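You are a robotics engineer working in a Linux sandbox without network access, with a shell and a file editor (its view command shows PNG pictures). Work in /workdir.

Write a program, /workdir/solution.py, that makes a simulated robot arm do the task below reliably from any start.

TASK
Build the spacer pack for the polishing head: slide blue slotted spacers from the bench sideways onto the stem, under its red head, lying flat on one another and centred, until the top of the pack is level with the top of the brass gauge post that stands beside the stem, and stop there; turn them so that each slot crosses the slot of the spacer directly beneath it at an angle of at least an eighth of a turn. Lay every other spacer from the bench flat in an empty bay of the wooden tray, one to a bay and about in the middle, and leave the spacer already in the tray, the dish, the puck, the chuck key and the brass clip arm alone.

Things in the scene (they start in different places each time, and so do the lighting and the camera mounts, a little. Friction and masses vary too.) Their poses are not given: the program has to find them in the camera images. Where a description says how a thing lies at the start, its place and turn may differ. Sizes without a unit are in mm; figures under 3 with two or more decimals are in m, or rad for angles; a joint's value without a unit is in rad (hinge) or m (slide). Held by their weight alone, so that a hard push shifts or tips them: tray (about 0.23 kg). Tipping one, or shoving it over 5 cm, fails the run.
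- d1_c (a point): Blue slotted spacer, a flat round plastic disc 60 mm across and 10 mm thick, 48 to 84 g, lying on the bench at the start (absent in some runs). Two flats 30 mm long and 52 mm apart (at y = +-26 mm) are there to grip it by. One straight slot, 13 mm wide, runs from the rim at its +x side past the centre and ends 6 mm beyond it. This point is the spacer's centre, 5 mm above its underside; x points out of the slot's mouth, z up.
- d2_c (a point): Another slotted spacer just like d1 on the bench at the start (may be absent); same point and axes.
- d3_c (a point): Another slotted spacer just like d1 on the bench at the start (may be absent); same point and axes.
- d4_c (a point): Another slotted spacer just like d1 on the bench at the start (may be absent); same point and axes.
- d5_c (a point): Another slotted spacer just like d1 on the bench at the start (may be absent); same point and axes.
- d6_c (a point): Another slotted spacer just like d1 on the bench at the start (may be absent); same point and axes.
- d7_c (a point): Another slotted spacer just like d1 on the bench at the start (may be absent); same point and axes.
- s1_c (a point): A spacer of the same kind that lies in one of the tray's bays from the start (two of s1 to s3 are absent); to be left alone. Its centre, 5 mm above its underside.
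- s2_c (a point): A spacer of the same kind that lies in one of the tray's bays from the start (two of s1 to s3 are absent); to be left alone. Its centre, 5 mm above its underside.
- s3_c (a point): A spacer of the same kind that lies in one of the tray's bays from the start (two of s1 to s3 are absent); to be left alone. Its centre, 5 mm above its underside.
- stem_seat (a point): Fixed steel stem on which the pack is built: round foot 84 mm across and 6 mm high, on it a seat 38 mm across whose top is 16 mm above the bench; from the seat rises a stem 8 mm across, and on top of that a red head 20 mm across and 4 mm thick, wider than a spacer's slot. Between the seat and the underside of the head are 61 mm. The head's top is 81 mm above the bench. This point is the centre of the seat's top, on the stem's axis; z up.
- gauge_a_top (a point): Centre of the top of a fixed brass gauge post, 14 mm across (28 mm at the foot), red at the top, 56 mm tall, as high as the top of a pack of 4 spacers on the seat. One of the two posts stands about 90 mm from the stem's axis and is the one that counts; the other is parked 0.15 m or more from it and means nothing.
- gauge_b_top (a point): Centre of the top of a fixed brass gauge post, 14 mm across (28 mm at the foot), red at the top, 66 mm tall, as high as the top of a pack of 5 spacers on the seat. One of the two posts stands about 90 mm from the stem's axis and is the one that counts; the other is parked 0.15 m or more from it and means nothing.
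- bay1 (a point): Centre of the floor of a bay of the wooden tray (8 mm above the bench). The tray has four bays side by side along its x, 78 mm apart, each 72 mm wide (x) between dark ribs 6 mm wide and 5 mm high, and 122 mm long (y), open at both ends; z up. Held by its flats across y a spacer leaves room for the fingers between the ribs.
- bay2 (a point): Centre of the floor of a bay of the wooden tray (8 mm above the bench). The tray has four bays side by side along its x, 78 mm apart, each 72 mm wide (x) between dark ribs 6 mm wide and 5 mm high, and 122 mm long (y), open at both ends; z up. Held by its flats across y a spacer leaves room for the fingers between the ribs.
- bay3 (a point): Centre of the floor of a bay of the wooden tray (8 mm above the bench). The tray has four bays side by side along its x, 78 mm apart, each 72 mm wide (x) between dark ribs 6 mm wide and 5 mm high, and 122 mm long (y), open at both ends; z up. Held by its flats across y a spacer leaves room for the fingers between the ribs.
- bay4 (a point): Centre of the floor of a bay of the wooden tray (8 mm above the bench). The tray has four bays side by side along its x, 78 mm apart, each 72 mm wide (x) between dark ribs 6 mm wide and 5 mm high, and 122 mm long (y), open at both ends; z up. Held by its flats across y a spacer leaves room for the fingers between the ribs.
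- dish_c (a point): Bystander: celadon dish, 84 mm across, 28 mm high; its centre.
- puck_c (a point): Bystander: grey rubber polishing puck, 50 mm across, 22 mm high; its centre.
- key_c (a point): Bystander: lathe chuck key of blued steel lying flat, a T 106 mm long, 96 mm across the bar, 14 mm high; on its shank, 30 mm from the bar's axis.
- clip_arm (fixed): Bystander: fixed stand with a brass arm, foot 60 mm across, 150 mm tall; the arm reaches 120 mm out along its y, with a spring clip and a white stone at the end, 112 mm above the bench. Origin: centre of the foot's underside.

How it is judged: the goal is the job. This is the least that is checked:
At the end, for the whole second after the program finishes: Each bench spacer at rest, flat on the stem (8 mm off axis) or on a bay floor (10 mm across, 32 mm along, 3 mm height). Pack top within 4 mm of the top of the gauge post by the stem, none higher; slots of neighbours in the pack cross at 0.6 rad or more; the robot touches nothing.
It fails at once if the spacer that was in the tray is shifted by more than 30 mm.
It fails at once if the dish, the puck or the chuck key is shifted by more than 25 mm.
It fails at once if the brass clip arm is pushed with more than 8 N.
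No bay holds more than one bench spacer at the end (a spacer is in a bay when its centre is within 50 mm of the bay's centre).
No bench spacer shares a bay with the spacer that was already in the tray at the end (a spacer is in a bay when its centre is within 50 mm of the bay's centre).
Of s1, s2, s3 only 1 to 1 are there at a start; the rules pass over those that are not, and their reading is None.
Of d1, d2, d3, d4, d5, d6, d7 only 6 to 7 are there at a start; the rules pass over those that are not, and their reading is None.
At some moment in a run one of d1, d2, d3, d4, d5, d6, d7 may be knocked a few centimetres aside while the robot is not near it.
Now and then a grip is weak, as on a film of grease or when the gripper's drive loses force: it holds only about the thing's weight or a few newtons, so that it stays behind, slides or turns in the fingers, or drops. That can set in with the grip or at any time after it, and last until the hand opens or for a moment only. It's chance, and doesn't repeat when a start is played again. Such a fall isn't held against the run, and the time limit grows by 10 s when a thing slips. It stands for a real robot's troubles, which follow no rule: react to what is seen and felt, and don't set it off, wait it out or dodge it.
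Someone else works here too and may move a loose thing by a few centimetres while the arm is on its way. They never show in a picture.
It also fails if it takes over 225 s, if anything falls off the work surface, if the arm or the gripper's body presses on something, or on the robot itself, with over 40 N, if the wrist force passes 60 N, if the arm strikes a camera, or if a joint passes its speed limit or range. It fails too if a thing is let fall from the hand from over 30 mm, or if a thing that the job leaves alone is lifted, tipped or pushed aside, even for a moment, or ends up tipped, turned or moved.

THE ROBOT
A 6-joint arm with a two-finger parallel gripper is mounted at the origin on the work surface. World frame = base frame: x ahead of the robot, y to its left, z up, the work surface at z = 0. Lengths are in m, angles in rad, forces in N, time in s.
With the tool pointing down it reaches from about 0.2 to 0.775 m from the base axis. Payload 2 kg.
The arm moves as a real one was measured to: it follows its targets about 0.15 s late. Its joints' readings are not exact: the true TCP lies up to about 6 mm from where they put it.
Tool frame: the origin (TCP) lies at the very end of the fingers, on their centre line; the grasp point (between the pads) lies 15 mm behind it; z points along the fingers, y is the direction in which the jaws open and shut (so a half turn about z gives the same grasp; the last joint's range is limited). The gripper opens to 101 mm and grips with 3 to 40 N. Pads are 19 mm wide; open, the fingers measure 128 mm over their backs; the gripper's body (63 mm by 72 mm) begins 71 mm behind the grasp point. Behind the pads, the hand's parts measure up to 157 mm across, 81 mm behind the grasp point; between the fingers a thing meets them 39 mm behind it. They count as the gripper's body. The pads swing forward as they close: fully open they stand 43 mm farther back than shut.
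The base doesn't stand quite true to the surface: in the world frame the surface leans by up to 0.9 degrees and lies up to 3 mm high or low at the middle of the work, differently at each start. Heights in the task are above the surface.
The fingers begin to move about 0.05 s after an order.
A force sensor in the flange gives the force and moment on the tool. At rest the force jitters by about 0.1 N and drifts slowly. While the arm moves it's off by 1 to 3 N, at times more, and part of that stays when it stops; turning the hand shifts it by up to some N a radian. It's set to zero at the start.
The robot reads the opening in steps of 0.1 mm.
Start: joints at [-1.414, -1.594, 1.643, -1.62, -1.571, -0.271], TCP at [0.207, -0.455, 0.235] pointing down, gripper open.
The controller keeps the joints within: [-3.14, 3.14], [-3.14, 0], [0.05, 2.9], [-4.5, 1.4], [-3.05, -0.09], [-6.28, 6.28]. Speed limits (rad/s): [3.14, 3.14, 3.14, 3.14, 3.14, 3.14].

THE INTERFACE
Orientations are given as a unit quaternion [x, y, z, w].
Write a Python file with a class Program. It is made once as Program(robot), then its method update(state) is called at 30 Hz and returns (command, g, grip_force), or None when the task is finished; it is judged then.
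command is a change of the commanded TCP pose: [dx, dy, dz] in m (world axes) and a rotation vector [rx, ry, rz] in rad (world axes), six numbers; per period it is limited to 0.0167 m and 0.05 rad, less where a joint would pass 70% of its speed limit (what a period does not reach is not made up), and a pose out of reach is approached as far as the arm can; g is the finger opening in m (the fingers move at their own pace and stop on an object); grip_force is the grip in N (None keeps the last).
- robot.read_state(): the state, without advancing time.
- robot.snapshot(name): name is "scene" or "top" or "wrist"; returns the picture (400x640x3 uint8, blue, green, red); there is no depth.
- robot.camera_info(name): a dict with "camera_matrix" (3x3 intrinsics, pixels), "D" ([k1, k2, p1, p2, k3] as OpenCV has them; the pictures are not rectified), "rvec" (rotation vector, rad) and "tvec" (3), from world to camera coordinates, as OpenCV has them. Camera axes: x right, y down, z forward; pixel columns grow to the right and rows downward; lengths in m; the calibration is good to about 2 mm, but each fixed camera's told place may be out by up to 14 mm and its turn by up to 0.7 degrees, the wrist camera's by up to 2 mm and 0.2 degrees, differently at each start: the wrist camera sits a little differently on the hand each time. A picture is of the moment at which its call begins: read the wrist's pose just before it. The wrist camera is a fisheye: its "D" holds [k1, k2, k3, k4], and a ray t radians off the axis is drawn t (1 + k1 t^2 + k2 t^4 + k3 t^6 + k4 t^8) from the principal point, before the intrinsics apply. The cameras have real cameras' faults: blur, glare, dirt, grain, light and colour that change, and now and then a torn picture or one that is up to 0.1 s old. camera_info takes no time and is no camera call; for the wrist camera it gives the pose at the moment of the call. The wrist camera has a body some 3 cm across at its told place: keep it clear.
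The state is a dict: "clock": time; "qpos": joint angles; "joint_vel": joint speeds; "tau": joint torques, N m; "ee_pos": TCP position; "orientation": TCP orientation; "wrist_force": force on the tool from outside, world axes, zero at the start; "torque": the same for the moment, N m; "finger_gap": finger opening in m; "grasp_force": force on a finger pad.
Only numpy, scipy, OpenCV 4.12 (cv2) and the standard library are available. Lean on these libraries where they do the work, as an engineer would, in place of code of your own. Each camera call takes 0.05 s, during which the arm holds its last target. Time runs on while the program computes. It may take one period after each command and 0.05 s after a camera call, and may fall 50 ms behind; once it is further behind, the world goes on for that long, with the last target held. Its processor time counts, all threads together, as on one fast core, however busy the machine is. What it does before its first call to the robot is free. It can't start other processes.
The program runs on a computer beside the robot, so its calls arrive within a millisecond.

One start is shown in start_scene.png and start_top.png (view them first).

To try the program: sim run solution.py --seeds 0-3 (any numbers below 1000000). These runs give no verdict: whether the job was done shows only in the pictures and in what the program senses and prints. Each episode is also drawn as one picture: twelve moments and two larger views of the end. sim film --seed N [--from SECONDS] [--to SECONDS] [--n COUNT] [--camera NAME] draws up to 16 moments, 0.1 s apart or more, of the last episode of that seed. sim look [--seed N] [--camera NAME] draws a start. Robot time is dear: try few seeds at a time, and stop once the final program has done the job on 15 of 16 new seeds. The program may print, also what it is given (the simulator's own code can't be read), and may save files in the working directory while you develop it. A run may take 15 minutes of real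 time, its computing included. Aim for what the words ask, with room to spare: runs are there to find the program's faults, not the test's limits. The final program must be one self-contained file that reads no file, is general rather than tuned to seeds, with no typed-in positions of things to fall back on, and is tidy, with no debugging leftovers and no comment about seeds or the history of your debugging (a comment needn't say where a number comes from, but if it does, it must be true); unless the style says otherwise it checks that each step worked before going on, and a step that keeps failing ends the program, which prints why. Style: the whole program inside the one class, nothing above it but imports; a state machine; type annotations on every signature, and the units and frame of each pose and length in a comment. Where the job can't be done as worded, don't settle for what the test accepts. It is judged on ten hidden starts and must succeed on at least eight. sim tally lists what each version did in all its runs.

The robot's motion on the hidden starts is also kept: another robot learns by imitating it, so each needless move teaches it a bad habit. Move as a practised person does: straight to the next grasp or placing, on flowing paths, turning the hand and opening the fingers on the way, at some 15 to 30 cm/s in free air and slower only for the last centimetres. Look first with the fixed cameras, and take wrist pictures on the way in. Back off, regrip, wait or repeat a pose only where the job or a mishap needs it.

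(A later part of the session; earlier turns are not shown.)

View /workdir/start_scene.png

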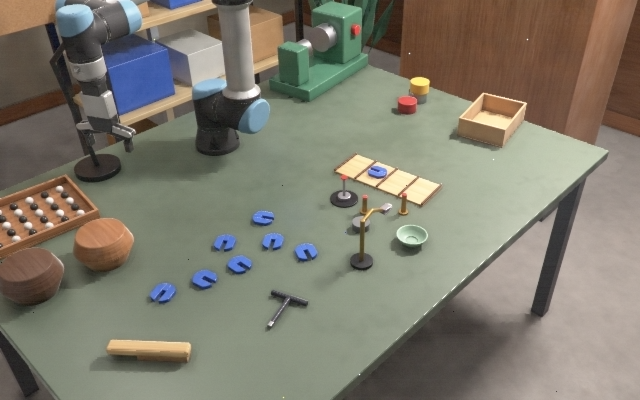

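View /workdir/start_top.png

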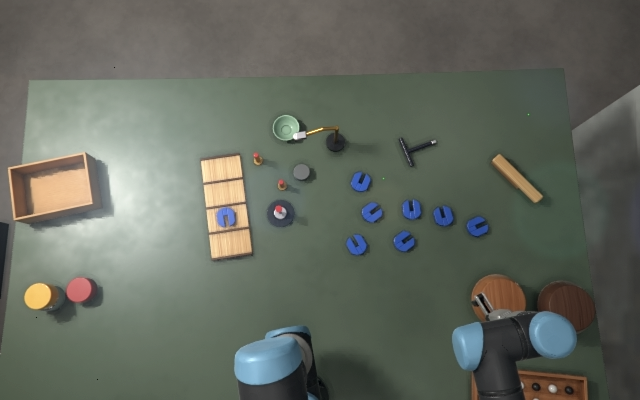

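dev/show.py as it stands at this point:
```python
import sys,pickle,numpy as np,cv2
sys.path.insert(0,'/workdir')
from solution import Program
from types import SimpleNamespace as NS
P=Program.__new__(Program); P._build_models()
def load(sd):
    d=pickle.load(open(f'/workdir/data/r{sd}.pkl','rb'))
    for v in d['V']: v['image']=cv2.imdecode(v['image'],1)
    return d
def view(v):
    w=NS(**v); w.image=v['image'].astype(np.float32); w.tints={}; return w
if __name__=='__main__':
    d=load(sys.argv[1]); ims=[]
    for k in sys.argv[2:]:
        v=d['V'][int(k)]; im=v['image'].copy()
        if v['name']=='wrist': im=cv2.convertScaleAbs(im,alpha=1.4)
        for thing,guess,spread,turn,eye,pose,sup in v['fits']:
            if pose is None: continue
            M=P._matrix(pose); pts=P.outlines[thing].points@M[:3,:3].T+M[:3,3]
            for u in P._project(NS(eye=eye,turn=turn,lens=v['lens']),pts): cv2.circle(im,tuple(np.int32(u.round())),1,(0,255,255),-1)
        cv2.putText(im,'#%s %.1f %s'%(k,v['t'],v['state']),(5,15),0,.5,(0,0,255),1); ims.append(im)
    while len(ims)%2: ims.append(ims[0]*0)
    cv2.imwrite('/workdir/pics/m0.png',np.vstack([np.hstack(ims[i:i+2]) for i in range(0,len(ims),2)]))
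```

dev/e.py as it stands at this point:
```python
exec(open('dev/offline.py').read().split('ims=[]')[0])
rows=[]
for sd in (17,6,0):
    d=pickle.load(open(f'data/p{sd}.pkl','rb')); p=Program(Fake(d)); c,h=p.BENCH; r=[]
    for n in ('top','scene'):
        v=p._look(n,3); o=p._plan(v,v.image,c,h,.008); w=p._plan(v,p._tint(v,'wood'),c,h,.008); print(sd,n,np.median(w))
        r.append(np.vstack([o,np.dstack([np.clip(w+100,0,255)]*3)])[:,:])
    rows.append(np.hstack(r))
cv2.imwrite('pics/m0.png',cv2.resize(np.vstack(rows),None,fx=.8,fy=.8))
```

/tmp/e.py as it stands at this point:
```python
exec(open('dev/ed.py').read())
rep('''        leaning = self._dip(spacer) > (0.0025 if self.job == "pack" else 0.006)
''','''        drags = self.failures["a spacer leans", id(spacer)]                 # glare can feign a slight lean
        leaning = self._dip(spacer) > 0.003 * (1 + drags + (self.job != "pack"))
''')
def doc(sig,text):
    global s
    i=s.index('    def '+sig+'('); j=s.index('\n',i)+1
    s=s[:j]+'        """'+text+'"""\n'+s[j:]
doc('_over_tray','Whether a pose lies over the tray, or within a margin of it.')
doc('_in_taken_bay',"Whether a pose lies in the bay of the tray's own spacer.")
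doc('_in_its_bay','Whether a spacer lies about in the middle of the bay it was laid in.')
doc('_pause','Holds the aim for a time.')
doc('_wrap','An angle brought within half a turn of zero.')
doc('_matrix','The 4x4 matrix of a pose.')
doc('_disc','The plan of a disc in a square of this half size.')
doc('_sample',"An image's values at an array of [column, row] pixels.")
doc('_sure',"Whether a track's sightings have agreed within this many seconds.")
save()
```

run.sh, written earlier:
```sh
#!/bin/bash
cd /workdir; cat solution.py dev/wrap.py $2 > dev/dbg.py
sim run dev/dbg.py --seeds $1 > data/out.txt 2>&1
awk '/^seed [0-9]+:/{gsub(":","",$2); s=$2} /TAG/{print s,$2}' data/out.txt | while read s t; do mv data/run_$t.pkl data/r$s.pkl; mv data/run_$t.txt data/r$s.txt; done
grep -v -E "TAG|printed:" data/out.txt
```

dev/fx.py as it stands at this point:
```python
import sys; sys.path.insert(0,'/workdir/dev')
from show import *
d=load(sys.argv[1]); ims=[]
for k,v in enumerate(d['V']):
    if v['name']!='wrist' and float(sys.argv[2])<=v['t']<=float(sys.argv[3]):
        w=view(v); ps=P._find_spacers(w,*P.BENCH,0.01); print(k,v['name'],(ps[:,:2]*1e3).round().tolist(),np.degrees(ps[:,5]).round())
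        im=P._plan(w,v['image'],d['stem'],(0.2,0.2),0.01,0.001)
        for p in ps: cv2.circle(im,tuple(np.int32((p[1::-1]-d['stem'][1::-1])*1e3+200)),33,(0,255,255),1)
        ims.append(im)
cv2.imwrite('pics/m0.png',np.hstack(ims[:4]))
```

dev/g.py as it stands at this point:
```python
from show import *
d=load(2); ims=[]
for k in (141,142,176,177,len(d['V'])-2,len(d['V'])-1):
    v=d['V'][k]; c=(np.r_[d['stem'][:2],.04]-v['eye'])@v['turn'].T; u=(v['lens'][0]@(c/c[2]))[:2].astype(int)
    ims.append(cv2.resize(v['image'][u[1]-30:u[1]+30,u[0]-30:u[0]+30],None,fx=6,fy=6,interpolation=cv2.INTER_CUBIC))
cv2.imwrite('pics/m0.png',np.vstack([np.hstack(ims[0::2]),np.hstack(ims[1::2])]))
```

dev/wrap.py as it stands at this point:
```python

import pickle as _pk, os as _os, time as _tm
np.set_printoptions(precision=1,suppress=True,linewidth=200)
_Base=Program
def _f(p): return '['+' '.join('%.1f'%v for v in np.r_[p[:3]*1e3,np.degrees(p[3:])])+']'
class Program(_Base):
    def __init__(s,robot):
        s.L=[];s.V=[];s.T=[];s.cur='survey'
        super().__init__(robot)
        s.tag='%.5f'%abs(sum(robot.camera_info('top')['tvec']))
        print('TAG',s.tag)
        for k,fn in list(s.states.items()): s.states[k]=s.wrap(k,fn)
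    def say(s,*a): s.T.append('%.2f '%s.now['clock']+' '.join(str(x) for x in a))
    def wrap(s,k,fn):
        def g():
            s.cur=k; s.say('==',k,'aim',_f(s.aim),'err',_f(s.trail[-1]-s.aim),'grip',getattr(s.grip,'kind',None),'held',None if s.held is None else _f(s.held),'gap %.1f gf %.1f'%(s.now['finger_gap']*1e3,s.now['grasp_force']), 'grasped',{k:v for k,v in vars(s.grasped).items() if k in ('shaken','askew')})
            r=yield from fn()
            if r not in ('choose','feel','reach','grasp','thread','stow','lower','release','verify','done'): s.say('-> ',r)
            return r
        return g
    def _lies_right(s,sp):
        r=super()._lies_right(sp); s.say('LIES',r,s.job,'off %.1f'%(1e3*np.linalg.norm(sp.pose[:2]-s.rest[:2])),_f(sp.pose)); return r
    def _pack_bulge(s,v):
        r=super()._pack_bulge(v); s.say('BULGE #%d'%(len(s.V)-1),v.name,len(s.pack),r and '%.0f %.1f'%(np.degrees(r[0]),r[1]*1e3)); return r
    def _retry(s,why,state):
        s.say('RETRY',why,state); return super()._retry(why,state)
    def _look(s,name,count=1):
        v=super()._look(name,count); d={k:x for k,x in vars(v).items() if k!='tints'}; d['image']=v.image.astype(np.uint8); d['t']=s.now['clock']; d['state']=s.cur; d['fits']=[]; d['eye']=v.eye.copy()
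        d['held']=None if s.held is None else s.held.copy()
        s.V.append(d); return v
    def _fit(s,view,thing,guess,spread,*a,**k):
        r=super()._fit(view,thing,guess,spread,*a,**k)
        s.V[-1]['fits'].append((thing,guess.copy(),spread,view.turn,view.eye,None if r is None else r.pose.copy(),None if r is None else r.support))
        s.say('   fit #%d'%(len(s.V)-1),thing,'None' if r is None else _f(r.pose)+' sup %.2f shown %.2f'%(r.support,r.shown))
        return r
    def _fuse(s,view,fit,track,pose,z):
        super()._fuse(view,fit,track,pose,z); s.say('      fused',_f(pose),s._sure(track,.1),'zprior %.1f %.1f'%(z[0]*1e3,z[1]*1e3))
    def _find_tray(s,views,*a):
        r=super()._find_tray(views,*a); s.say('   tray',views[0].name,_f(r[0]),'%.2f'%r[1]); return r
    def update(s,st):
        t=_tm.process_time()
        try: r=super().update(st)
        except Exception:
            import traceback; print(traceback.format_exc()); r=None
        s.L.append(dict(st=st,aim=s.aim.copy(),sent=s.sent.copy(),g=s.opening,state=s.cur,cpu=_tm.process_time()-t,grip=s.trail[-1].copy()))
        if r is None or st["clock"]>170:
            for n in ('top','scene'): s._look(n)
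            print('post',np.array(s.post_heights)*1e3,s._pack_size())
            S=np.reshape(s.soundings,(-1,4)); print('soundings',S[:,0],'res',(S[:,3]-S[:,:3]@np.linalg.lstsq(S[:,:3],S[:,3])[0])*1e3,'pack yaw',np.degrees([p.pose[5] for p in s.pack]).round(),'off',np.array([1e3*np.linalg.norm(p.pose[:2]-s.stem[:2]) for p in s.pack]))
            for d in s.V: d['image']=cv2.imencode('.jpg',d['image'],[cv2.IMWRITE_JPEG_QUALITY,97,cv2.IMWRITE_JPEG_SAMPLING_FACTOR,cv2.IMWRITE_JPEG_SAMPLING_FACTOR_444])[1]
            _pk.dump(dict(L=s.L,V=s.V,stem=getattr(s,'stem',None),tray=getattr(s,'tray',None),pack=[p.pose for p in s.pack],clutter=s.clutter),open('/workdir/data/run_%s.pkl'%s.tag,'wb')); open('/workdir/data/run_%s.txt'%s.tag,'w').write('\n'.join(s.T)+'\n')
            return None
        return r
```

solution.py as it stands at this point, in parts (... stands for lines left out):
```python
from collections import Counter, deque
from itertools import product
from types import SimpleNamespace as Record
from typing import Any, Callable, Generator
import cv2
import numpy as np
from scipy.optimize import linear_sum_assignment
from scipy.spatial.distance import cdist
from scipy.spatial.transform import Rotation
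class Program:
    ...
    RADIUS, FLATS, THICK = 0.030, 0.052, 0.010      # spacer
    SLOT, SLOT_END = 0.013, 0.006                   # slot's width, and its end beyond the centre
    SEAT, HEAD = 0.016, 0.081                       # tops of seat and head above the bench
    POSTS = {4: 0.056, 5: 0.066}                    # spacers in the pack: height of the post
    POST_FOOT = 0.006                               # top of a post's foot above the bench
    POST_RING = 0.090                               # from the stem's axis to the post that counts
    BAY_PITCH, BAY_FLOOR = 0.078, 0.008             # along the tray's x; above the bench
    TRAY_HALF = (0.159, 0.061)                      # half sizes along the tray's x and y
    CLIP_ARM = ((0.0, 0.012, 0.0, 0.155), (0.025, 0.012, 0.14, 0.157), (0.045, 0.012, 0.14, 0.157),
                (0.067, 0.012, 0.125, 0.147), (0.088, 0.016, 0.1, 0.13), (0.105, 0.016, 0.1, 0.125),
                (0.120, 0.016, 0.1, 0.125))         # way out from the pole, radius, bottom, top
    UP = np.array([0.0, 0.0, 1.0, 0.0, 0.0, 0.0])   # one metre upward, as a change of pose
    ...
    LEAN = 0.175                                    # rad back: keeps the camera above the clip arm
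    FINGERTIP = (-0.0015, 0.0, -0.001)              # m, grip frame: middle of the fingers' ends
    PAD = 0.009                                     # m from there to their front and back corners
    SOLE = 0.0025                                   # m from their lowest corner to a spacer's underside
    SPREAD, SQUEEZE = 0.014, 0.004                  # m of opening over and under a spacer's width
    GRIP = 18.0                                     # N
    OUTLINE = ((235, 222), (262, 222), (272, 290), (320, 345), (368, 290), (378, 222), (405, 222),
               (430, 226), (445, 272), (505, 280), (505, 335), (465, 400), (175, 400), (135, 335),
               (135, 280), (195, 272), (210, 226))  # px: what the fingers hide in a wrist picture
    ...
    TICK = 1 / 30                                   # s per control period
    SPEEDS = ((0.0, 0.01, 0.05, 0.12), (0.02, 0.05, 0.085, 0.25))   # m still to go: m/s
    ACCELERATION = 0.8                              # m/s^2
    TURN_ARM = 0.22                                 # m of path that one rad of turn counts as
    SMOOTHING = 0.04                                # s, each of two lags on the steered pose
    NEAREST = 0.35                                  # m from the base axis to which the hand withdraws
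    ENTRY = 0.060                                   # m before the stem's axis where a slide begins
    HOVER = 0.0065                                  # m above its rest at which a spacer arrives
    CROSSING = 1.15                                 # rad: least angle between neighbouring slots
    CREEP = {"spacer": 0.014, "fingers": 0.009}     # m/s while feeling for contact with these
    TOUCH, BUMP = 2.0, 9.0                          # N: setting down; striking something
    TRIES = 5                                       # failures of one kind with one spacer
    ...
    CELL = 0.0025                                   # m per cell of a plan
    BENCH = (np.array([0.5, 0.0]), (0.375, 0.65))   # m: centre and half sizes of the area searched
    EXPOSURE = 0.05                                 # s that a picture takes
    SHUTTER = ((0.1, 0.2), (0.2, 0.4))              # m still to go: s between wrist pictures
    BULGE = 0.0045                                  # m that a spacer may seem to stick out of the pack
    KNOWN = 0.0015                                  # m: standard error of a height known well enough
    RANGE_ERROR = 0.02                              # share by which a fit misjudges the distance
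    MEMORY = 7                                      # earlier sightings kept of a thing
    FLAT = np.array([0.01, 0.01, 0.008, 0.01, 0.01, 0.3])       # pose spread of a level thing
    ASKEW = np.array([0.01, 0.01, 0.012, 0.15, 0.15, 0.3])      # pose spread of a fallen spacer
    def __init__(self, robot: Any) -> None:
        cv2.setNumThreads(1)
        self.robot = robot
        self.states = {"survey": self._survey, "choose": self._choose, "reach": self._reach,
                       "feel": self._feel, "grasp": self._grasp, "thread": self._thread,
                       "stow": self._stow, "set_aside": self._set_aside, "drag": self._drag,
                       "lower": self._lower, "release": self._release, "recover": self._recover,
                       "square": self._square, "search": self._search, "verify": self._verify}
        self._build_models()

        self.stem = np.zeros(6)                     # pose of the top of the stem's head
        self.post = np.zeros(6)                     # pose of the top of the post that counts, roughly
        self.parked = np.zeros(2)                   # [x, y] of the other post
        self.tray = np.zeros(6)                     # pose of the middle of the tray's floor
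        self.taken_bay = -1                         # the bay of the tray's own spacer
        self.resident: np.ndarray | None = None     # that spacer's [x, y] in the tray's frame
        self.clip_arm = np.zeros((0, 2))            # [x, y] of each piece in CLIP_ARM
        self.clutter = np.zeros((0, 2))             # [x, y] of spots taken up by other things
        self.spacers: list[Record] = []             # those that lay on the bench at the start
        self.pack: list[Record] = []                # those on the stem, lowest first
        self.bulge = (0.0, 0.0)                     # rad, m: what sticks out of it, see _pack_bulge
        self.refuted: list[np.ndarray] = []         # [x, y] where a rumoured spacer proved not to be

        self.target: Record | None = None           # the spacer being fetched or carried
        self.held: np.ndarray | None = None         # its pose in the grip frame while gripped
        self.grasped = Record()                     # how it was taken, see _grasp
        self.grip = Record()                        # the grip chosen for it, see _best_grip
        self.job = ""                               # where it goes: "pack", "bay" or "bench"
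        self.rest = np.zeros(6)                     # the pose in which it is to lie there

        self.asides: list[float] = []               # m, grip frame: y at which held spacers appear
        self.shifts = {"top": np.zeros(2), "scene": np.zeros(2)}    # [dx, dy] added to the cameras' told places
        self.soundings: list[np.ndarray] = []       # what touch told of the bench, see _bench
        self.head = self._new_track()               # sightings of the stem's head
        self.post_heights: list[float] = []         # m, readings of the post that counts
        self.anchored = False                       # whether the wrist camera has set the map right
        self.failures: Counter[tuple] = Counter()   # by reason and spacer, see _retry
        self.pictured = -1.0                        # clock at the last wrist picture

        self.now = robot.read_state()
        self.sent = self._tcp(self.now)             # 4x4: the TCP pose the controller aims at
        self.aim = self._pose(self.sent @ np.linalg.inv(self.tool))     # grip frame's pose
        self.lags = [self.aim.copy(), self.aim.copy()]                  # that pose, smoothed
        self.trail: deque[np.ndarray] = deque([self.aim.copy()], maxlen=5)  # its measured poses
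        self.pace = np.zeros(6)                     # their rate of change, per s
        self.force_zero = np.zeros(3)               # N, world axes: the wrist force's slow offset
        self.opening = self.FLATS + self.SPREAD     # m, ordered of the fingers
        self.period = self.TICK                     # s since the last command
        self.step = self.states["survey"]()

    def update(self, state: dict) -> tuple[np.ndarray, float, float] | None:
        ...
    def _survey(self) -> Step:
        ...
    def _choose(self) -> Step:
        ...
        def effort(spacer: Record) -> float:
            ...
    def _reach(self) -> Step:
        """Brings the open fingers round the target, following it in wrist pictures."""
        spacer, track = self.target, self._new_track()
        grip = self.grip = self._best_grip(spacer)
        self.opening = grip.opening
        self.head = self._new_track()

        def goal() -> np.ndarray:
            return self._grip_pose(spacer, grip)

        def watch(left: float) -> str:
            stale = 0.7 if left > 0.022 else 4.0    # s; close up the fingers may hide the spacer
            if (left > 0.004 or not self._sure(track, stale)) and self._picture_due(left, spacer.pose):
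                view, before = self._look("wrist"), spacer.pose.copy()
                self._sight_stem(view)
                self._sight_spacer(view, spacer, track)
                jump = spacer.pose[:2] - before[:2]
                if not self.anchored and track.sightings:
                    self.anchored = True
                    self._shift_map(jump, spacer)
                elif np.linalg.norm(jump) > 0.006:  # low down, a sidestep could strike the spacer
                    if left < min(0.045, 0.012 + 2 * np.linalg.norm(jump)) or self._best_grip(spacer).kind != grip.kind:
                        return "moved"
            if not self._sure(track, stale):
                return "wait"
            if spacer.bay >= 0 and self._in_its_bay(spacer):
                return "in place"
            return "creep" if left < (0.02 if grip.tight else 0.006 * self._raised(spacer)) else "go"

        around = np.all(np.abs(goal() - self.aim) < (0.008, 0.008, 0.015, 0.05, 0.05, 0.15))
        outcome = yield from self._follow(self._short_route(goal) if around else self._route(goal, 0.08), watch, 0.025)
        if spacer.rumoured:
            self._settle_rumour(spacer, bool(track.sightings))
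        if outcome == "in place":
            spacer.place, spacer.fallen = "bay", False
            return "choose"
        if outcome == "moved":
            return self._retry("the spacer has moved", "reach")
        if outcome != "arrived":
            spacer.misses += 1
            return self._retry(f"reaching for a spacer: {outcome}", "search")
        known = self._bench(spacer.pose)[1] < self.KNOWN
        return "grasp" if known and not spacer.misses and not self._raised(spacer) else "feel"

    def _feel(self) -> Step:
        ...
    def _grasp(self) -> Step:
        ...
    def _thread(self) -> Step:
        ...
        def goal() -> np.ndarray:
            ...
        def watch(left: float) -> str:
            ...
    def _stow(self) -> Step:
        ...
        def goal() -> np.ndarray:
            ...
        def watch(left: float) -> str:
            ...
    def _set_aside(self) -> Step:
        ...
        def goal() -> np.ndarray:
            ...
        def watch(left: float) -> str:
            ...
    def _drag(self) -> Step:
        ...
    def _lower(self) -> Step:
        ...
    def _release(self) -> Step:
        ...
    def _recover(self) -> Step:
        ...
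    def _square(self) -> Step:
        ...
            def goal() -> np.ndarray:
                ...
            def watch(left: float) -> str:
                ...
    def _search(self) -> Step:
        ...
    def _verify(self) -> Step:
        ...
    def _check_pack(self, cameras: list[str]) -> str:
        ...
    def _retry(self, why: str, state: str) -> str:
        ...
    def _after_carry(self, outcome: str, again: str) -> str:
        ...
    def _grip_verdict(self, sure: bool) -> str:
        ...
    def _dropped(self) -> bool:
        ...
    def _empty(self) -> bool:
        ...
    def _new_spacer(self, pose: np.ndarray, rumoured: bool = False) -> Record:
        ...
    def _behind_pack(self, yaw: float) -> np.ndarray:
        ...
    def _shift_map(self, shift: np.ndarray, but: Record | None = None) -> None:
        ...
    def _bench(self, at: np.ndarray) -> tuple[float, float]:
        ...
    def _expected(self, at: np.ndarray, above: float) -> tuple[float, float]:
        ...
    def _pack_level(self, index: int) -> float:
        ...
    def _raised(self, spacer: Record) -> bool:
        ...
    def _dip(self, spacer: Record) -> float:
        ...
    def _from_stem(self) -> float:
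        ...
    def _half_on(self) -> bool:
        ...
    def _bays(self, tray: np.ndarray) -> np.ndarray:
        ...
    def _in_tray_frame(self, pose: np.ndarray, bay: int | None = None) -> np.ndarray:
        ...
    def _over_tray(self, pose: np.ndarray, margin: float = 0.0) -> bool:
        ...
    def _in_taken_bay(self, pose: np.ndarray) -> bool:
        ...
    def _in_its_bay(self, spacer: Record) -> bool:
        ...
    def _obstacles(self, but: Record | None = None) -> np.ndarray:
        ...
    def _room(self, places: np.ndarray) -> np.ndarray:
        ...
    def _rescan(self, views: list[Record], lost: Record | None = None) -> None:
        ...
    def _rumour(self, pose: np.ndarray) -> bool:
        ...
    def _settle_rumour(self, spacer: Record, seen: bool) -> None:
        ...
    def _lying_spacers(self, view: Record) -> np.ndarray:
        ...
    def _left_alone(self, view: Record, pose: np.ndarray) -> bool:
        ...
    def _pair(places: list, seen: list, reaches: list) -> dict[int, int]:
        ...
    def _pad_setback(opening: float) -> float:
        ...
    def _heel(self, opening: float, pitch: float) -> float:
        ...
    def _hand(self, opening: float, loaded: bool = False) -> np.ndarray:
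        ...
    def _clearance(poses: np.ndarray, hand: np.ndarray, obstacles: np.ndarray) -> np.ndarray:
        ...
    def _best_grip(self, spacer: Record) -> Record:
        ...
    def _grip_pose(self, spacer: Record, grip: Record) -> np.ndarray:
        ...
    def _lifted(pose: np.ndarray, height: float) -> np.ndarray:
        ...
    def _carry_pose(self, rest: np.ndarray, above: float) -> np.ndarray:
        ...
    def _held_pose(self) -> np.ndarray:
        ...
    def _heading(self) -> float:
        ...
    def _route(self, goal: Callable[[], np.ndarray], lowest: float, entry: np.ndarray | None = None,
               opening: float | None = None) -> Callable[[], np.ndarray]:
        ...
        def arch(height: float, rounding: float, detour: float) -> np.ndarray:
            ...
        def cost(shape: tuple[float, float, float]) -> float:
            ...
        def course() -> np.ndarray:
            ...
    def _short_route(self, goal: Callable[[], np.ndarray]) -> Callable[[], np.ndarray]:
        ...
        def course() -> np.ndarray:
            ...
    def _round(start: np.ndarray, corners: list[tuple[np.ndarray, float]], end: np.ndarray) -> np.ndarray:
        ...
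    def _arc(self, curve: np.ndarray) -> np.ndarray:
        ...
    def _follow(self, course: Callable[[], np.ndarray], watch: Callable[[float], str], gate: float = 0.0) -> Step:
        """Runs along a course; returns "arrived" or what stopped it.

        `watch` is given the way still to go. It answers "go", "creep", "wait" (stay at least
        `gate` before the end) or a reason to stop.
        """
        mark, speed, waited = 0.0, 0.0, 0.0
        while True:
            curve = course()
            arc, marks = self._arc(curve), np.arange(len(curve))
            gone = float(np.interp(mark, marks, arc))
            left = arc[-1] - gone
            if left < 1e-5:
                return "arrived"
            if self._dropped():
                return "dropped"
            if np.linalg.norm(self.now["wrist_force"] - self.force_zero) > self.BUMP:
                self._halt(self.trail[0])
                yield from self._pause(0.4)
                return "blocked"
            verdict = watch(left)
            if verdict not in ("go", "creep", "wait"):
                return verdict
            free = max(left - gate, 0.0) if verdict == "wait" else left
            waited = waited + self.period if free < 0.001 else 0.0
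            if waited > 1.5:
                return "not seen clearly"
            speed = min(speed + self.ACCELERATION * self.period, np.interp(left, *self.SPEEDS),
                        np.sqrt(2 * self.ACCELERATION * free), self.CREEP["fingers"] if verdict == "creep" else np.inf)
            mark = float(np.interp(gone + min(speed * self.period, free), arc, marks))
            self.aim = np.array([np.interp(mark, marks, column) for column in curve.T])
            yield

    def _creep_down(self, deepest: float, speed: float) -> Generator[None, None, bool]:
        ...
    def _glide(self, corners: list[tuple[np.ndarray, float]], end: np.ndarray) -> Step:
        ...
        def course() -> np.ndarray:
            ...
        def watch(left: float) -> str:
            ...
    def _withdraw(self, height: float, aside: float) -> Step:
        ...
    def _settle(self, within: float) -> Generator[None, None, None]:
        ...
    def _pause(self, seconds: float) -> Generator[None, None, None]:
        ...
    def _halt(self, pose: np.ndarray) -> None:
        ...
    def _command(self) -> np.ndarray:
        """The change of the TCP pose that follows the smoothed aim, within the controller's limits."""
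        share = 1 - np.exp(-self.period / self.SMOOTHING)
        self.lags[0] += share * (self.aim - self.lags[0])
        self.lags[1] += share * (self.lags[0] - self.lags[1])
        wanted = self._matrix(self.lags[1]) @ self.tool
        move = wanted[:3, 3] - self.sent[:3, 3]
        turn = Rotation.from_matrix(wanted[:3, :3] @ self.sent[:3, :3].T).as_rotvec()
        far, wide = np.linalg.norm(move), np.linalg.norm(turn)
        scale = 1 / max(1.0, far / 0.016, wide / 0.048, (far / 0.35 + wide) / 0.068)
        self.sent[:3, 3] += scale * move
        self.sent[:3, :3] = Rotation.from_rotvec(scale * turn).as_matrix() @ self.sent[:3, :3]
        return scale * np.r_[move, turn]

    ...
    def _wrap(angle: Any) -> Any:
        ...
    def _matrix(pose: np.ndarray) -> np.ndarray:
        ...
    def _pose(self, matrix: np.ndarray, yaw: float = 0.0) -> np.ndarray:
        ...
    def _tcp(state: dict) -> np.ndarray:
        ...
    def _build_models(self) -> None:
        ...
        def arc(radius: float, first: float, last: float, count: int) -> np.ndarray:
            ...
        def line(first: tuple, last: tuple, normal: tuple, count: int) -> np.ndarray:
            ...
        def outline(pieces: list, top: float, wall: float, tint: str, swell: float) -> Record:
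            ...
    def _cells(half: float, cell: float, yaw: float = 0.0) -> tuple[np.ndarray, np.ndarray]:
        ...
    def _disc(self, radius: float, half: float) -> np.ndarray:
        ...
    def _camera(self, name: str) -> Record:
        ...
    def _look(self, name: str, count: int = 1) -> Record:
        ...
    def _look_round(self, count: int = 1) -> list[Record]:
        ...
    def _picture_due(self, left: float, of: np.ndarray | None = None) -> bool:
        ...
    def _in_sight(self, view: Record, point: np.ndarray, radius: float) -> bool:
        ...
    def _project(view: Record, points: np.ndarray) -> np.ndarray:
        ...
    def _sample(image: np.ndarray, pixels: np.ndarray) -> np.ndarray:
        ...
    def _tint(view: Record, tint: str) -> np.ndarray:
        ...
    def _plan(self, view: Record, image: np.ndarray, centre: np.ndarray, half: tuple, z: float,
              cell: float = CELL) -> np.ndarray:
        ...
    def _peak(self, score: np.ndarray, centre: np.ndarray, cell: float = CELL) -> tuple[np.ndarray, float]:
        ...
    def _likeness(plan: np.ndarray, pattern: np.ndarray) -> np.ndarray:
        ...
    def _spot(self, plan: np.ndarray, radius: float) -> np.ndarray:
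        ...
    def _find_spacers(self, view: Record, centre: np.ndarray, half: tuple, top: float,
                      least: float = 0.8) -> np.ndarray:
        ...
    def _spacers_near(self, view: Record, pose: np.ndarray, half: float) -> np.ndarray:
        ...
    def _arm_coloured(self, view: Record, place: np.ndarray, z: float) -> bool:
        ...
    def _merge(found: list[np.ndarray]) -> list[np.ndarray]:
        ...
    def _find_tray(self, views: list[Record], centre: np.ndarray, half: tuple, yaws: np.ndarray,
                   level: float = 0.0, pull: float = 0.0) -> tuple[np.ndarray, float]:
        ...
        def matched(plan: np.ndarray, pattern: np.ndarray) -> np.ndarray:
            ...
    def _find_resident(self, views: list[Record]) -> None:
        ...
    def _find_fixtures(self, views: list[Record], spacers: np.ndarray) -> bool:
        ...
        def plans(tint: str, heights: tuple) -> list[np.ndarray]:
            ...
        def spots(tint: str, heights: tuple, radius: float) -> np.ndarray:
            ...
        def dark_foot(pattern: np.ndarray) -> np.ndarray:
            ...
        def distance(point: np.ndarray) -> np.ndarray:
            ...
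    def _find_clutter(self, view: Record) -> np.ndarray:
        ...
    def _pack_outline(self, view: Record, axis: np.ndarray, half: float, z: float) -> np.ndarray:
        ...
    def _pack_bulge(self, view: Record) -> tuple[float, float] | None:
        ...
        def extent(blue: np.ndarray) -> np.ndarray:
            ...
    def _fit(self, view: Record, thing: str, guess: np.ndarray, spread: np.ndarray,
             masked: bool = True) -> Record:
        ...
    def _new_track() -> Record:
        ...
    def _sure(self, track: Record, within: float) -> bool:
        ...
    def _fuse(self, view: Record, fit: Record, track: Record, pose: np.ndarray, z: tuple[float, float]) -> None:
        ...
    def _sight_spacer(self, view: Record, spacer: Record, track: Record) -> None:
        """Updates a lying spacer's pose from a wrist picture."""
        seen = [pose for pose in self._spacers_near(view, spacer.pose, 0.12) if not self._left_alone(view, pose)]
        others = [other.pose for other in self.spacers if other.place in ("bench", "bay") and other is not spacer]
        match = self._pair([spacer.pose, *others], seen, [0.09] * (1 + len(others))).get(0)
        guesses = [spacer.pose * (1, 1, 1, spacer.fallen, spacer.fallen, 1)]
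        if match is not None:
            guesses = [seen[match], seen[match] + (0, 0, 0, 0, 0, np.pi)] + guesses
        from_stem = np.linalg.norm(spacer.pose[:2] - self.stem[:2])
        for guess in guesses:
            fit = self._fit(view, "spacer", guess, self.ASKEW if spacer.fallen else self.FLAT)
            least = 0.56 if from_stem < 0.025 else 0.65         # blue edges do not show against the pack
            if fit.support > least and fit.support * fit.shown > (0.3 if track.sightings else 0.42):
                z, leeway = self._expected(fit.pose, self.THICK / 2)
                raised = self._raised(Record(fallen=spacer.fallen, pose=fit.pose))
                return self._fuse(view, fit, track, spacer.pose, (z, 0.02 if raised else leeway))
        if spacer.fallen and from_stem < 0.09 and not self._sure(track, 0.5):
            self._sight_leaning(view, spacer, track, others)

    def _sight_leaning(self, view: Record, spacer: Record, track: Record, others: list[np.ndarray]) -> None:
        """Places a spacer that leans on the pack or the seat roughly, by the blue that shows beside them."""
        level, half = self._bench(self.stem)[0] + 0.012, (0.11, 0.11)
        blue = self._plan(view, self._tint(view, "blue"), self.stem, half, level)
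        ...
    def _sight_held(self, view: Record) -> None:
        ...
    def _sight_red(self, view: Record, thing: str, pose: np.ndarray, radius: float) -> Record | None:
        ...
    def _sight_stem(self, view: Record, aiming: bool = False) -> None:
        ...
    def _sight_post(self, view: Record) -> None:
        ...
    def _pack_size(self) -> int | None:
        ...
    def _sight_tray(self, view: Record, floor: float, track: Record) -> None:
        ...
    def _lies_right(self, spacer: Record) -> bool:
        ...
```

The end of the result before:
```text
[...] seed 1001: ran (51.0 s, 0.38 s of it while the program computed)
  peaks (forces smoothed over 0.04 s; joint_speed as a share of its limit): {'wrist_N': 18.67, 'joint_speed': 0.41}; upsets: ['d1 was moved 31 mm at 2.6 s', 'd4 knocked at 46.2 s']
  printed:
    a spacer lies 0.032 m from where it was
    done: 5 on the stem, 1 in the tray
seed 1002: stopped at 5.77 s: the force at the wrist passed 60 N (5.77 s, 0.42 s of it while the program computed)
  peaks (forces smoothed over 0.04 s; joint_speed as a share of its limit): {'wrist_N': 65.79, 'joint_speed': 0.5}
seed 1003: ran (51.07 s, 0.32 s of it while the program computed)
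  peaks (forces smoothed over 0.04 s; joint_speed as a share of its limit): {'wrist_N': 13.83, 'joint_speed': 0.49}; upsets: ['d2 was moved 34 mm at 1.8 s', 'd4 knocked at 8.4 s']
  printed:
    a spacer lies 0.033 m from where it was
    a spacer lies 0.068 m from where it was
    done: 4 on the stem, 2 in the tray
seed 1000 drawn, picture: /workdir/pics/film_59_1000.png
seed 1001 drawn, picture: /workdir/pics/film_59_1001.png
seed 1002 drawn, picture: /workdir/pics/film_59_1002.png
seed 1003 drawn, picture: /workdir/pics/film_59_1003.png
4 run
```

```bash
cd /workdir && sim film --seed 1002 --from 3.0 --to 5.77 --n 12 --camera wrist
```

View /workdir/pics/film_59_1002.png

```text
picture: /workdir/pics/part_4_1002.png
```

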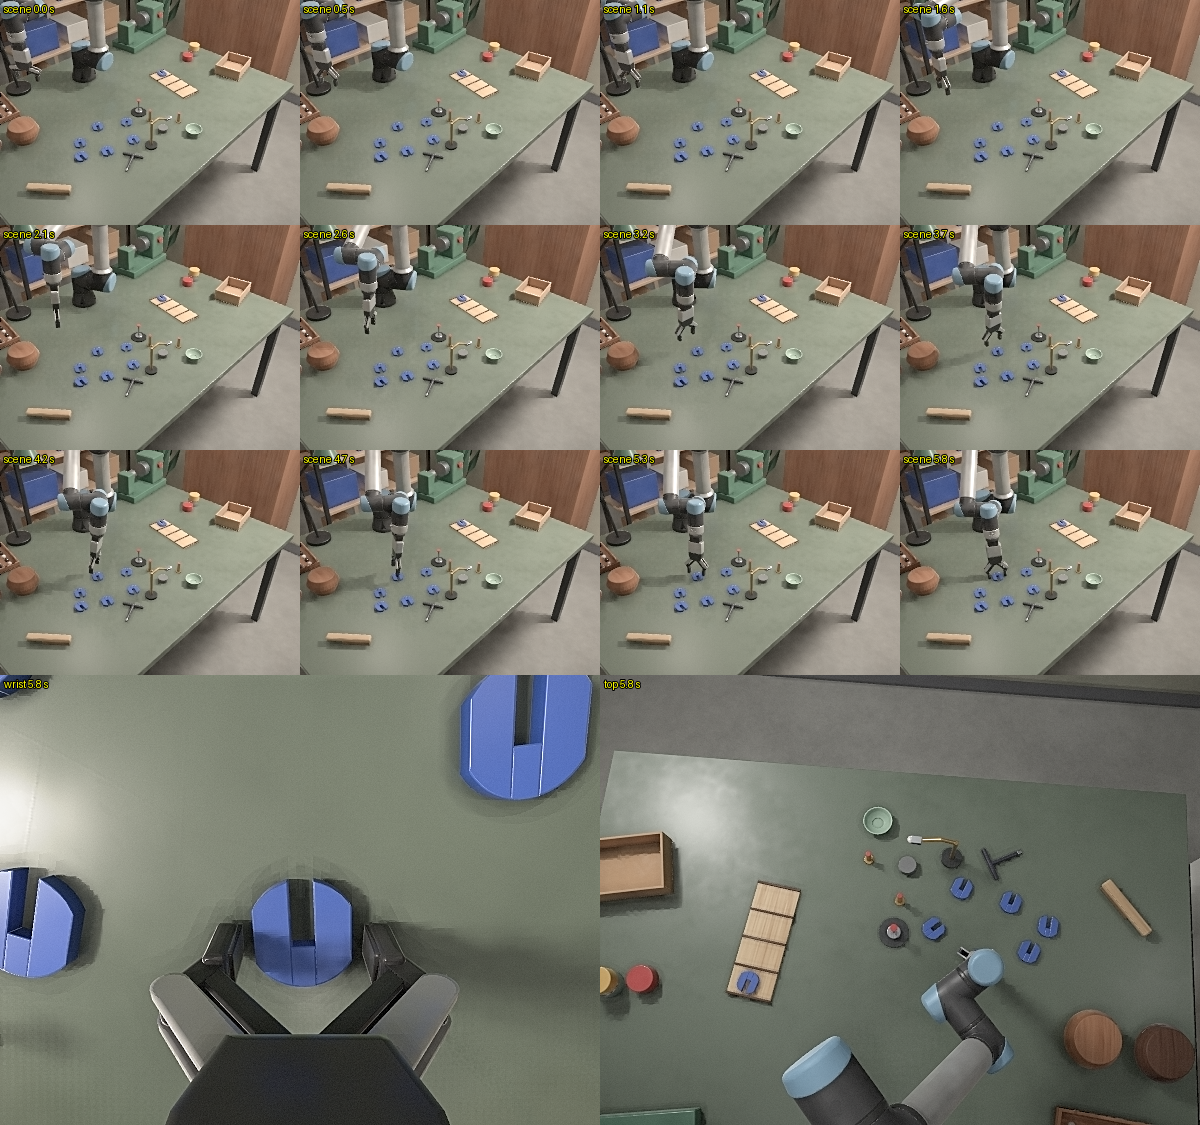

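View /workdir/pics/part_4_1002.png

```bash
cd /workdir && sed -i 's/if r is None or st\[.clock.\]>170:/if r is None or st["clock"]>170 or np.linalg.norm(st["wrist_force"])>32:/' dev/wrap.py && dev/run.sh 1002; awk '$1<7' data/r1002.txt | grep -vE "post|foot|head" | cut -c1-130
```

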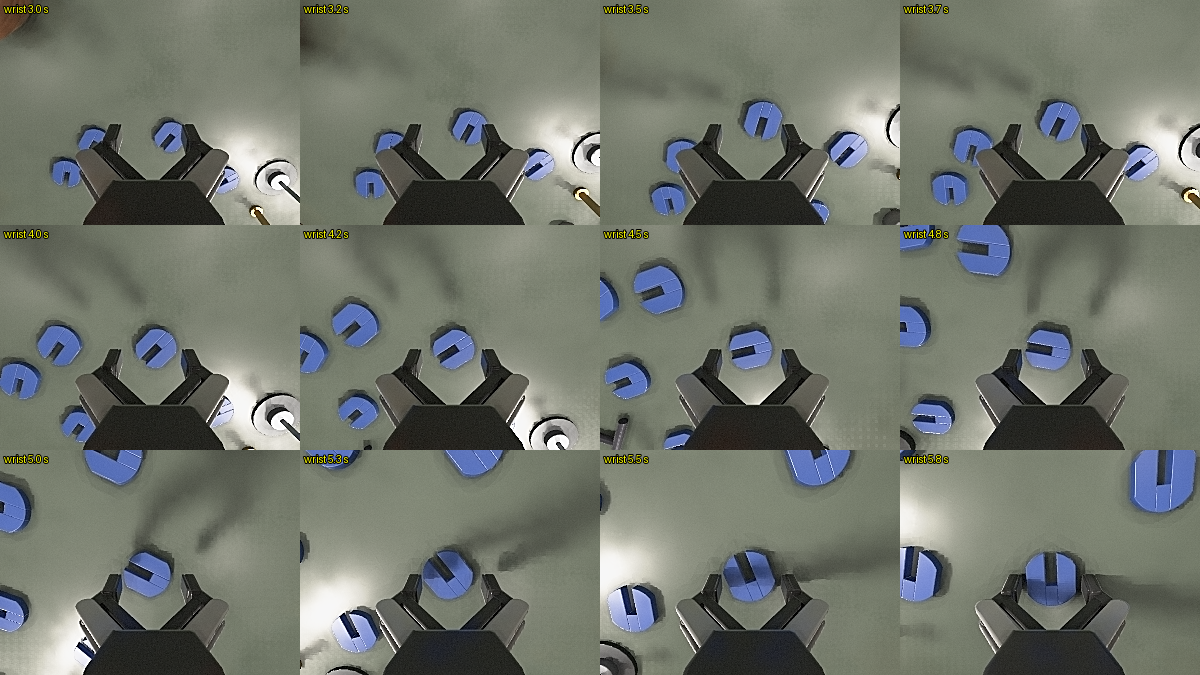

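```text
seed 1002: stopped at 5.70 s: the force at the wrist passed 60 N (5.7 s, 0.32 s of it while the program computed)
  peaks (forces smoothed over 0.04 s; joint_speed as a share of its limit): {'wrist_N': 61.77, 'joint_speed': 0.5}
seed 1002 drawn, picture: /workdir/pics/film_60_1002.png
1 run
mv: cannot stat 'data/run_1.93615.pkl': No such file or directory
mv: cannot stat 'data/run_1.93615.txt': No such file or directory
awk: fatal: cannot open file `data/r1002.txt' for reading: No such file or directory
```

```bash
cd /workdir && cat > dev/short.py <<'EOF'

_Dbg=Program
class Program(_Dbg):
    def _reach(s):
        print([_f(x.pose) for x in s.spacers]); yield; return "done"
EOF
dev/run.sh 1002 dev/short.py; cat > dev/yaw.py <<'EOF'
import sys; sys.path.insert(0,'/workdir/dev')
from show import *
rows=[]
for sd in sys.argv[1:]:
    d=load(sd); ims=[]
    for v in d['V'][:2]:
        w=view(v); row=[]
        for p in P._find_spacers(w,*P.BENCH,0.01):
            pl=P._plan(w,P._tint(w,'blue'),p,(0.045,0.045),0.01)
            win=np.lib.stride_tricks.sliding_window_view(pl,(33,33)).reshape(25,-1)
            f=(win@P.slot_patterns.T/np.sqrt(33*33*(win.var(1,keepdims=True)+9))).max(0); k=f.argmax(); o=f[(k+np.arange(18,55))%72].max()
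            im=P._plan(w,v['image'],p,(0.045,0.045),0.01,0.0006); cv2.putText(im,'%.0f %.2f %.2f'%(np.degrees(p[5]),f[k],o),(2,12),0,.45,(0,0,255),1); row.append(im)
        rows.append(np.hstack(row+[row[0]*0]*(8-len(row))))
cv2.imwrite('pics/m0.png',np.vstack(rows))
EOF
python3 dev/yaw.py 1002 205 0
```

View /workdir/pics/m0.png

```text
seed 1002: ran (2.11 s, 0.34 s of it while the program computed)
  peaks (forces smoothed over 0.04 s; joint_speed as a share of its limit): {'wrist_N': 0.12, 'joint_speed': 0.0}
    ['[442.3 -267.0 5.0 0.0 0.0 -25.0]', '[479.8 -404.5 5.0 0.0 0.0 -25.0]', '[522.2 -139.5 5.0 0.0 0.0 -45.0]', '[554.8 -457.0 5.0 0.0 0.0 -5.0]', '[614.8 -349.5 5.0 0.0 0.0 -20.0]', '[642.2 -209.5 5.0 0.0 0.0 -20.0]']
    post [] None
    soundings [] res [] pack yaw [] off []
seed 1002 drawn, picture: /workdir/pics/film_61_1002.png
1 run
```

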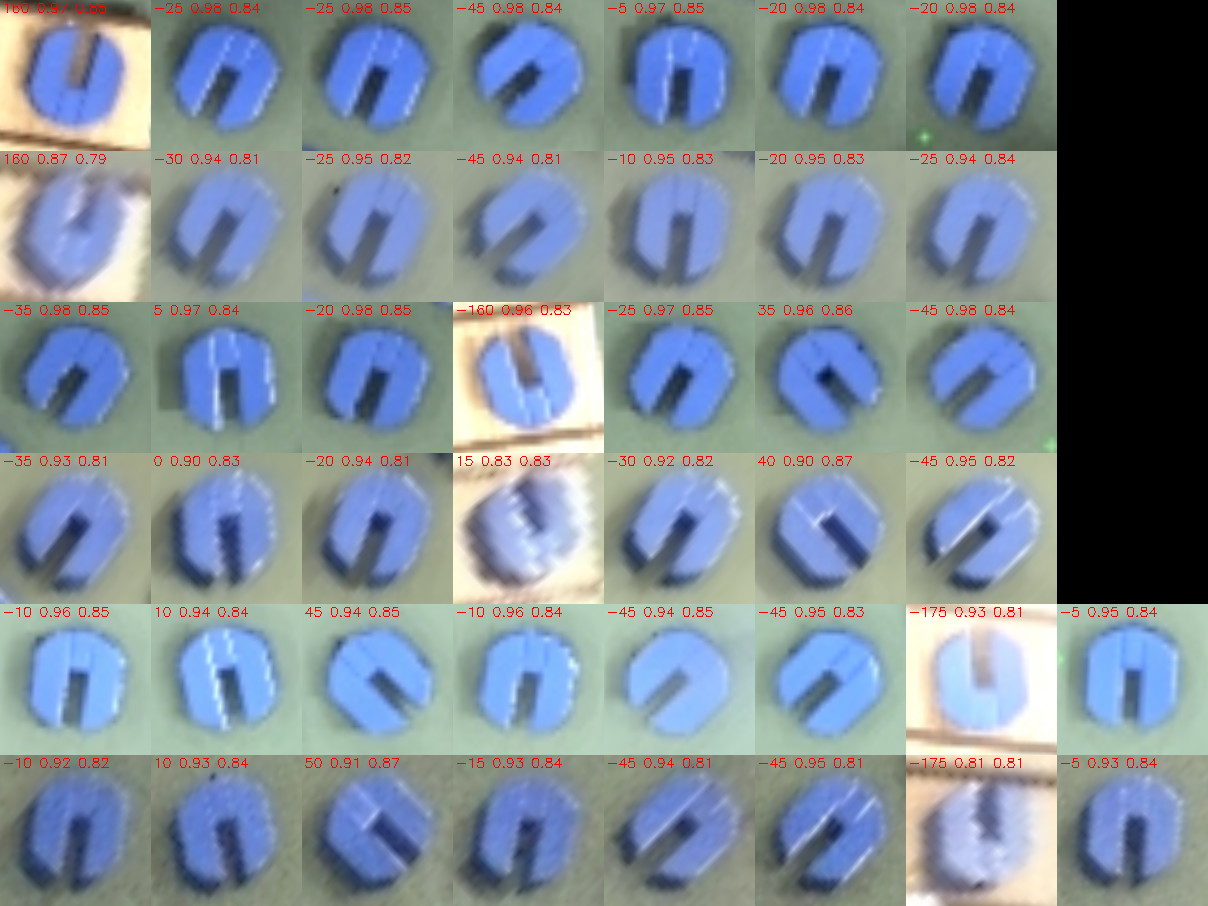

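```bash
cd /workdir && cat > dev/short.py <<'EOF'

_Dbg=Program
class Program(_Dbg):
    def _follow(s,*a):
        g=super()._follow(*a)
        while s.now['clock']<4.6:
            next(g); yield
        raise RuntimeError('stop')
EOF
dev/run.sh 1002 dev/short.py | tail -2; grep -vE "post|foot|head" data/r1002.txt | cut -c1-130; python3 dev/show.py 1002 2 3
```

View /workdir/pics/m0.png

```text
seed 1002 drawn, picture: /workdir/pics/film_62_1002.png
1 run
0.03    tray top [449.4 319.3 8.0 0.0 0.0 -10.0] 1.46
0.03    tray top [446.4 317.7 8.0 0.0 0.0 -10.0] 1.52
0.03 == choose aim [208.1 -456.4 244.0 0.0 10.0 -65.5] err [0.0 0.0 -0.0 0.0 0.0 0.0] grip None held None gap 100.8 gf 0.0 grasped
0.03 == reach aim [208.1 -456.4 244.0 0.0 10.0 -65.5] err [0.0 0.0 -0.0 0.0 0.0 0.0] grip None held None gap 100.8 gf 0.0 grasped 
0.03    fit #2 spacer [444.4 -267.4 -1.7 0.4 -0.1 152.8] sup 0.61 shown 0.66
0.03    fit #2 spacer [439.0 -273.4 6.1 -0.2 -0.0 304.4] sup 0.52 shown 0.66
0.03    fit #2 spacer [442.8 -268.0 1.7 -0.2 0.2 -20.7] sup 0.71 shown 0.69
0.03       fused [441.6 -269.7 4.1 -0.2 0.2 -20.8] False zprior 5.0 5.6
1.10    fit #3 spacer [444.7 -267.2 -2.1 0.2 -0.2 157.2] sup 0.76 shown 0.59
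1.10       fused [442.3 -270.6 3.2 0.2 -0.2 157.1] False zprior 5.0 5.6
1.52       fused [496.3 -30.7 80.5 0.0 0.0 0.0] False zprior 81.0 5.0
1.52    fit #4 spacer [438.1 -273.4 17.4 -0.0 -0.3 149.1] sup 0.52 shown 0.74
1.52    fit #4 spacer [442.3 -266.9 10.7 0.1 -0.2 325.7] sup 0.55 shown 0.75
1.52    fit #4 spacer [437.9 -274.5 19.8 0.0 -0.0 178.8] sup 0.52 shown 0.72
2.37    fit #5 spacer [442.6 -266.3 3.1 0.0 0.0 164.5] sup 0.72 shown 0.38
2.37    fit #5 spacer [441.1 -266.3 3.8 -0.0 -0.0 296.9] sup 0.49 shown 0.53
2.37    fit #5 spacer [443.3 -267.0 4.2 0.0 0.0 158.6] sup 0.65 shown 0.40
3.05    fit #6 spacer [443.2 -265.4 9.3 -0.1 0.2 -28.1] sup 0.97 shown 0.81
3.05       fused [444.0 -265.2 7.2 -0.1 0.2 331.9] False zprior 5.0 5.6
3.27    fit #7 spacer [442.8 -265.4 11.2 -0.2 0.3 -27.2] sup 0.96 shown 0.87
3.27       fused [443.6 -265.4 8.7 -0.1 0.2 332.4] True zprior 5.0 5.6
3.48    fit #8 spacer [442.6 -265.5 11.2 -0.2 0.1 -27.4] sup 1.00 shown 0.88
3.48       fused [443.3 -265.4 9.4 -0.1 0.2 332.5] True zprior 5.0 5.6
3.70    fit #9 spacer [442.5 -265.9 11.4 -0.3 0.0 -27.5] sup 1.00 shown 0.94
3.70       fused [443.2 -265.6 9.5 -0.2 0.1 332.5] True zprior 5.0 5.6
3.92    fit #10 spacer [442.8 -265.8 10.3 -0.4 0.3 -27.5] sup 0.93 shown 0.94
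3.92       fused [443.1 -265.7 9.6 -0.2 0.2 332.5] True zprior 5.0 5.6
```

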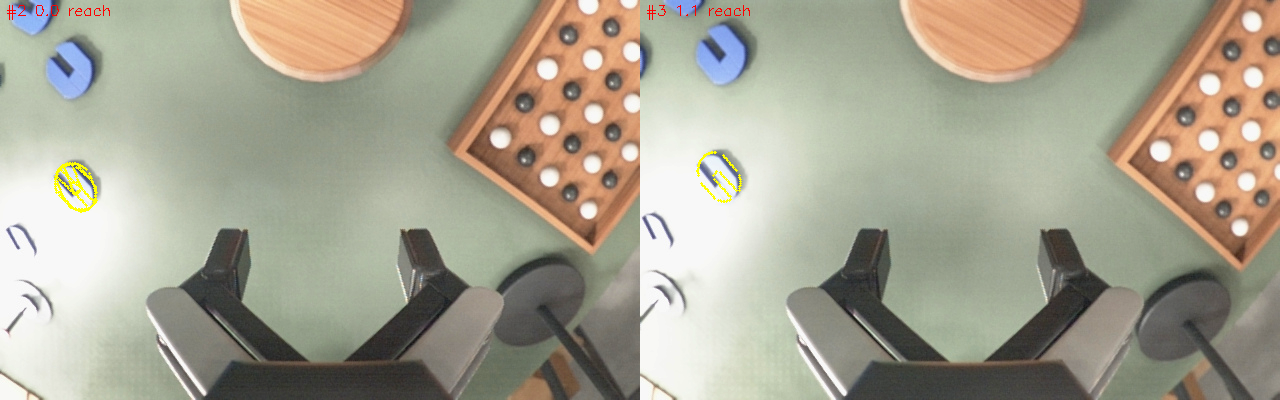

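```bash
cd /workdir && cat > /tmp/e.py <<'EOF'
exec(open('dev/ed.py').read())
between('''        guesses = [spacer.pose * (1, 1, 1, spacer.fallen''','''        if spacer.fallen and from_stem < 0.09''','''        guesses = [spacer.pose * (1, 1, 1, spacer.fallen, spacer.fallen, 1)]
        if match is not None:
            guesses = [seen[match], seen[match] + (0, 0, 0, 0, 0, np.pi)] + guesses
        from_stem = np.linalg.norm(spacer.pose[:2] - self.stem[:2])
        doubt = 0.3 if np.linalg.norm(view.eye - spacer.pose[:3]) > 0.3 else 0.1    # glare can turn a slot round
        best, merit = None, 0.3 if track.sightings else 0.42
        for guess in guesses:
            fit = self._fit(view, "spacer", guess, self.ASKEW if spacer.fallen else self.FLAT)
            worth = fit.support * fit.shown - doubt * (abs(self._wrap(fit.pose[5] - spacer.pose[5])) > 0.7)
            if worth > merit and fit.support > (0.56 if from_stem < 0.025 else 0.65):   # the pack hides blue edges
                best, merit = fit, worth
            if merit > 0.75:
                break
        if best is not None:
            z, leeway = self._expected(best.pose, self.THICK / 2)
            raised = self._raised(Record(fallen=spacer.fallen, pose=best.pose))
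            self._fuse(view, best, track, spacer.pose, (z, 0.02 if raised else leeway))
''')
rep('''        if spacer.fallen and from_stem < 0.09''','''        elif spacer.fallen and from_stem < 0.09''')
between('''                view, before = self._look("wrist"), spacer.pose.copy()''','''            if not self._sure(track, stale):''','''                view, before = self._look("wrist"), spacer.pose.copy()
                self._sight_stem(view)
                self._sight_spacer(view, spacer, track)
                jump = spacer.pose[:2] - before[:2]
                if not self.anchored and track.sightings:
                    self.anchored = True
                    self._shift_map(jump, spacer)
                elif np.linalg.norm(jump) > 0.006:  # low down, a sidestep could strike the spacer
                    low = left < min(0.045, 0.012 + 2 * np.linalg.norm(jump))
                    if low or self._best_grip(spacer).kind != grip.kind:
                        return "moved"
                if abs(goal()[5] - end_yaw) > 0.5:
                    return "moved"
''')
rep('''        around = np.all(''','''        end_yaw = goal()[5]
        around = np.all(''')
rep('''            free = max(left - gate, 0.0) if verdict == "wait" else left
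''','''            free = max(left - gate, 0.0) if verdict == "wait" else left
            if self.behind > 0.012:                 # let the controller catch up first
                free = 0.0
''')
rep('''        self.sent[:3, 3] += scale * move
''','''        self.behind = (1 - scale) * float(np.hypot(far, self.TURN_ARM * wide))
        self.sent[:3, 3] += scale * move
''')
rep('''        self.force_zero = np.zeros(3) ''','''        self.behind = 0.0                           # m of path that the last command fell short
        self.force_zero = np.zeros(3) ''')
save()
s=open('dev/wrap.py').read()
s=s.replace("grip=s.trail[-1].copy()))","grip=s.trail[-1].copy(),behind=s.behind))").replace("            S=np.reshape","            print('behind max %.1f'%(1e3*max(l['behind'] for l in s.L)), 'cpu max %.0f'%(1e3*max(l['cpu'] for l in s.L[3:])))\n            S=np.reshape")
open('dev/wrap.py','w').write(s)
EOF
python3 /tmp/e.py; dev/run.sh 1002,206,207
```

```text
seed 1002: ran (61.43 s, 0.66 s of it while the program computed)
  peaks (forces smoothed over 0.04 s; joint_speed as a share of its limit): {'wrist_N': 14.65, 'joint_speed': 0.37}; upsets: ['d1 knocked at 40.0 s']
    28.2 s: a spacer slipped out of the fingers
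    30.4 s: carrying a spacer: askew
    30.6 s: the spacer has moved
    33.1 s: a spacer is not held squarely
    a spacer lies 0.061 m from where it was
    done: 5 on the stem, 1 in the tray
    post [66.9 66.9 66.8 67.1 67.2 66.2 66.3 65.9 67.1 67.7 66.2 66.1 68.  66.  64.8] 5
    behind max 15.6 cpu max 153
    soundings [1. 0. 0. 1. 0. 0. 0. 0. 0.] res [ 0.1 -0.2 -0.1 -0.1  0.1  0.3 -0.1 -0.2  0.3] pack yaw [-27.  39. -29.  39. -29.] off [1.  2.4 0.9 2.9 1. ]
seed 206: ran (54.07 s, 0.58 s of it while the program computed)
  peaks (forces smoothed over 0.04 s; joint_speed as a share of its limit): {'wrist_N': 12.79, 'joint_speed': 0.47}; upsets: ['d1 was moved 22 mm at 1.7 s', 'd4 knocked at 48.8 s']
    2.0 s: the spacer has moved
    done: 5 on the stem, 2 in the tray
    post [66.3 65.2 65.1 63.3 67.2 67.1 67.4 67.  66.9 66.5 66.3 64.7 66.6 66.6] 5
    behind max 14.8 cpu max 105
    soundings [1. 0. 0. 0. 0. 0. 0.] res [ 0.  -0.2 -0.1 -0.   0.2  0.2 -0.1] pack yaw [-27.  48. -21.  48. -32.] off [0.2 3.3 0.5 2.9 0.1]
seed 207: ran (66.97 s, 0.53 s of it while the program computed)
  peaks (forces smoothed over 0.04 s; joint_speed as a share of its limit): {'wrist_N': 10.94, 'joint_speed': 0.39}; upsets: ['d1 was moved 16 mm at 6.9 s', 'd5 knocked at 36.9 s']
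    a spacer lies 0.019 m from where it was
    11.9 s: the spacer has moved
    12.3 s: the spacer has moved
    29.5 s: a spacer slipped out of the fingers
    a spacer lies 0.053 m from where it was
    done: 4 on the stem, 3 in the tray
    post [56.4 56.4 56.4 57.  57.1 56.5 56.8 55.6] 4
    behind max 14.2 cpu max 141
    soundings [1. 0. 0. 0. 0. 0. 0. 0.] res [-0.  -0.2  0.  -0.1  0.3 -0.1 -0.1  0.2] pack yaw [ 13.  81. -30.  38.] off [2.  2.7 3.5 1.3]
seed 206 drawn, picture: /workdir/pics/film_65_206.png
seed 207 drawn, picture: /workdir/pics/film_65_207.png
seed 1002 drawn, picture: /workdir/pics/film_65_1002.png
3 run
```

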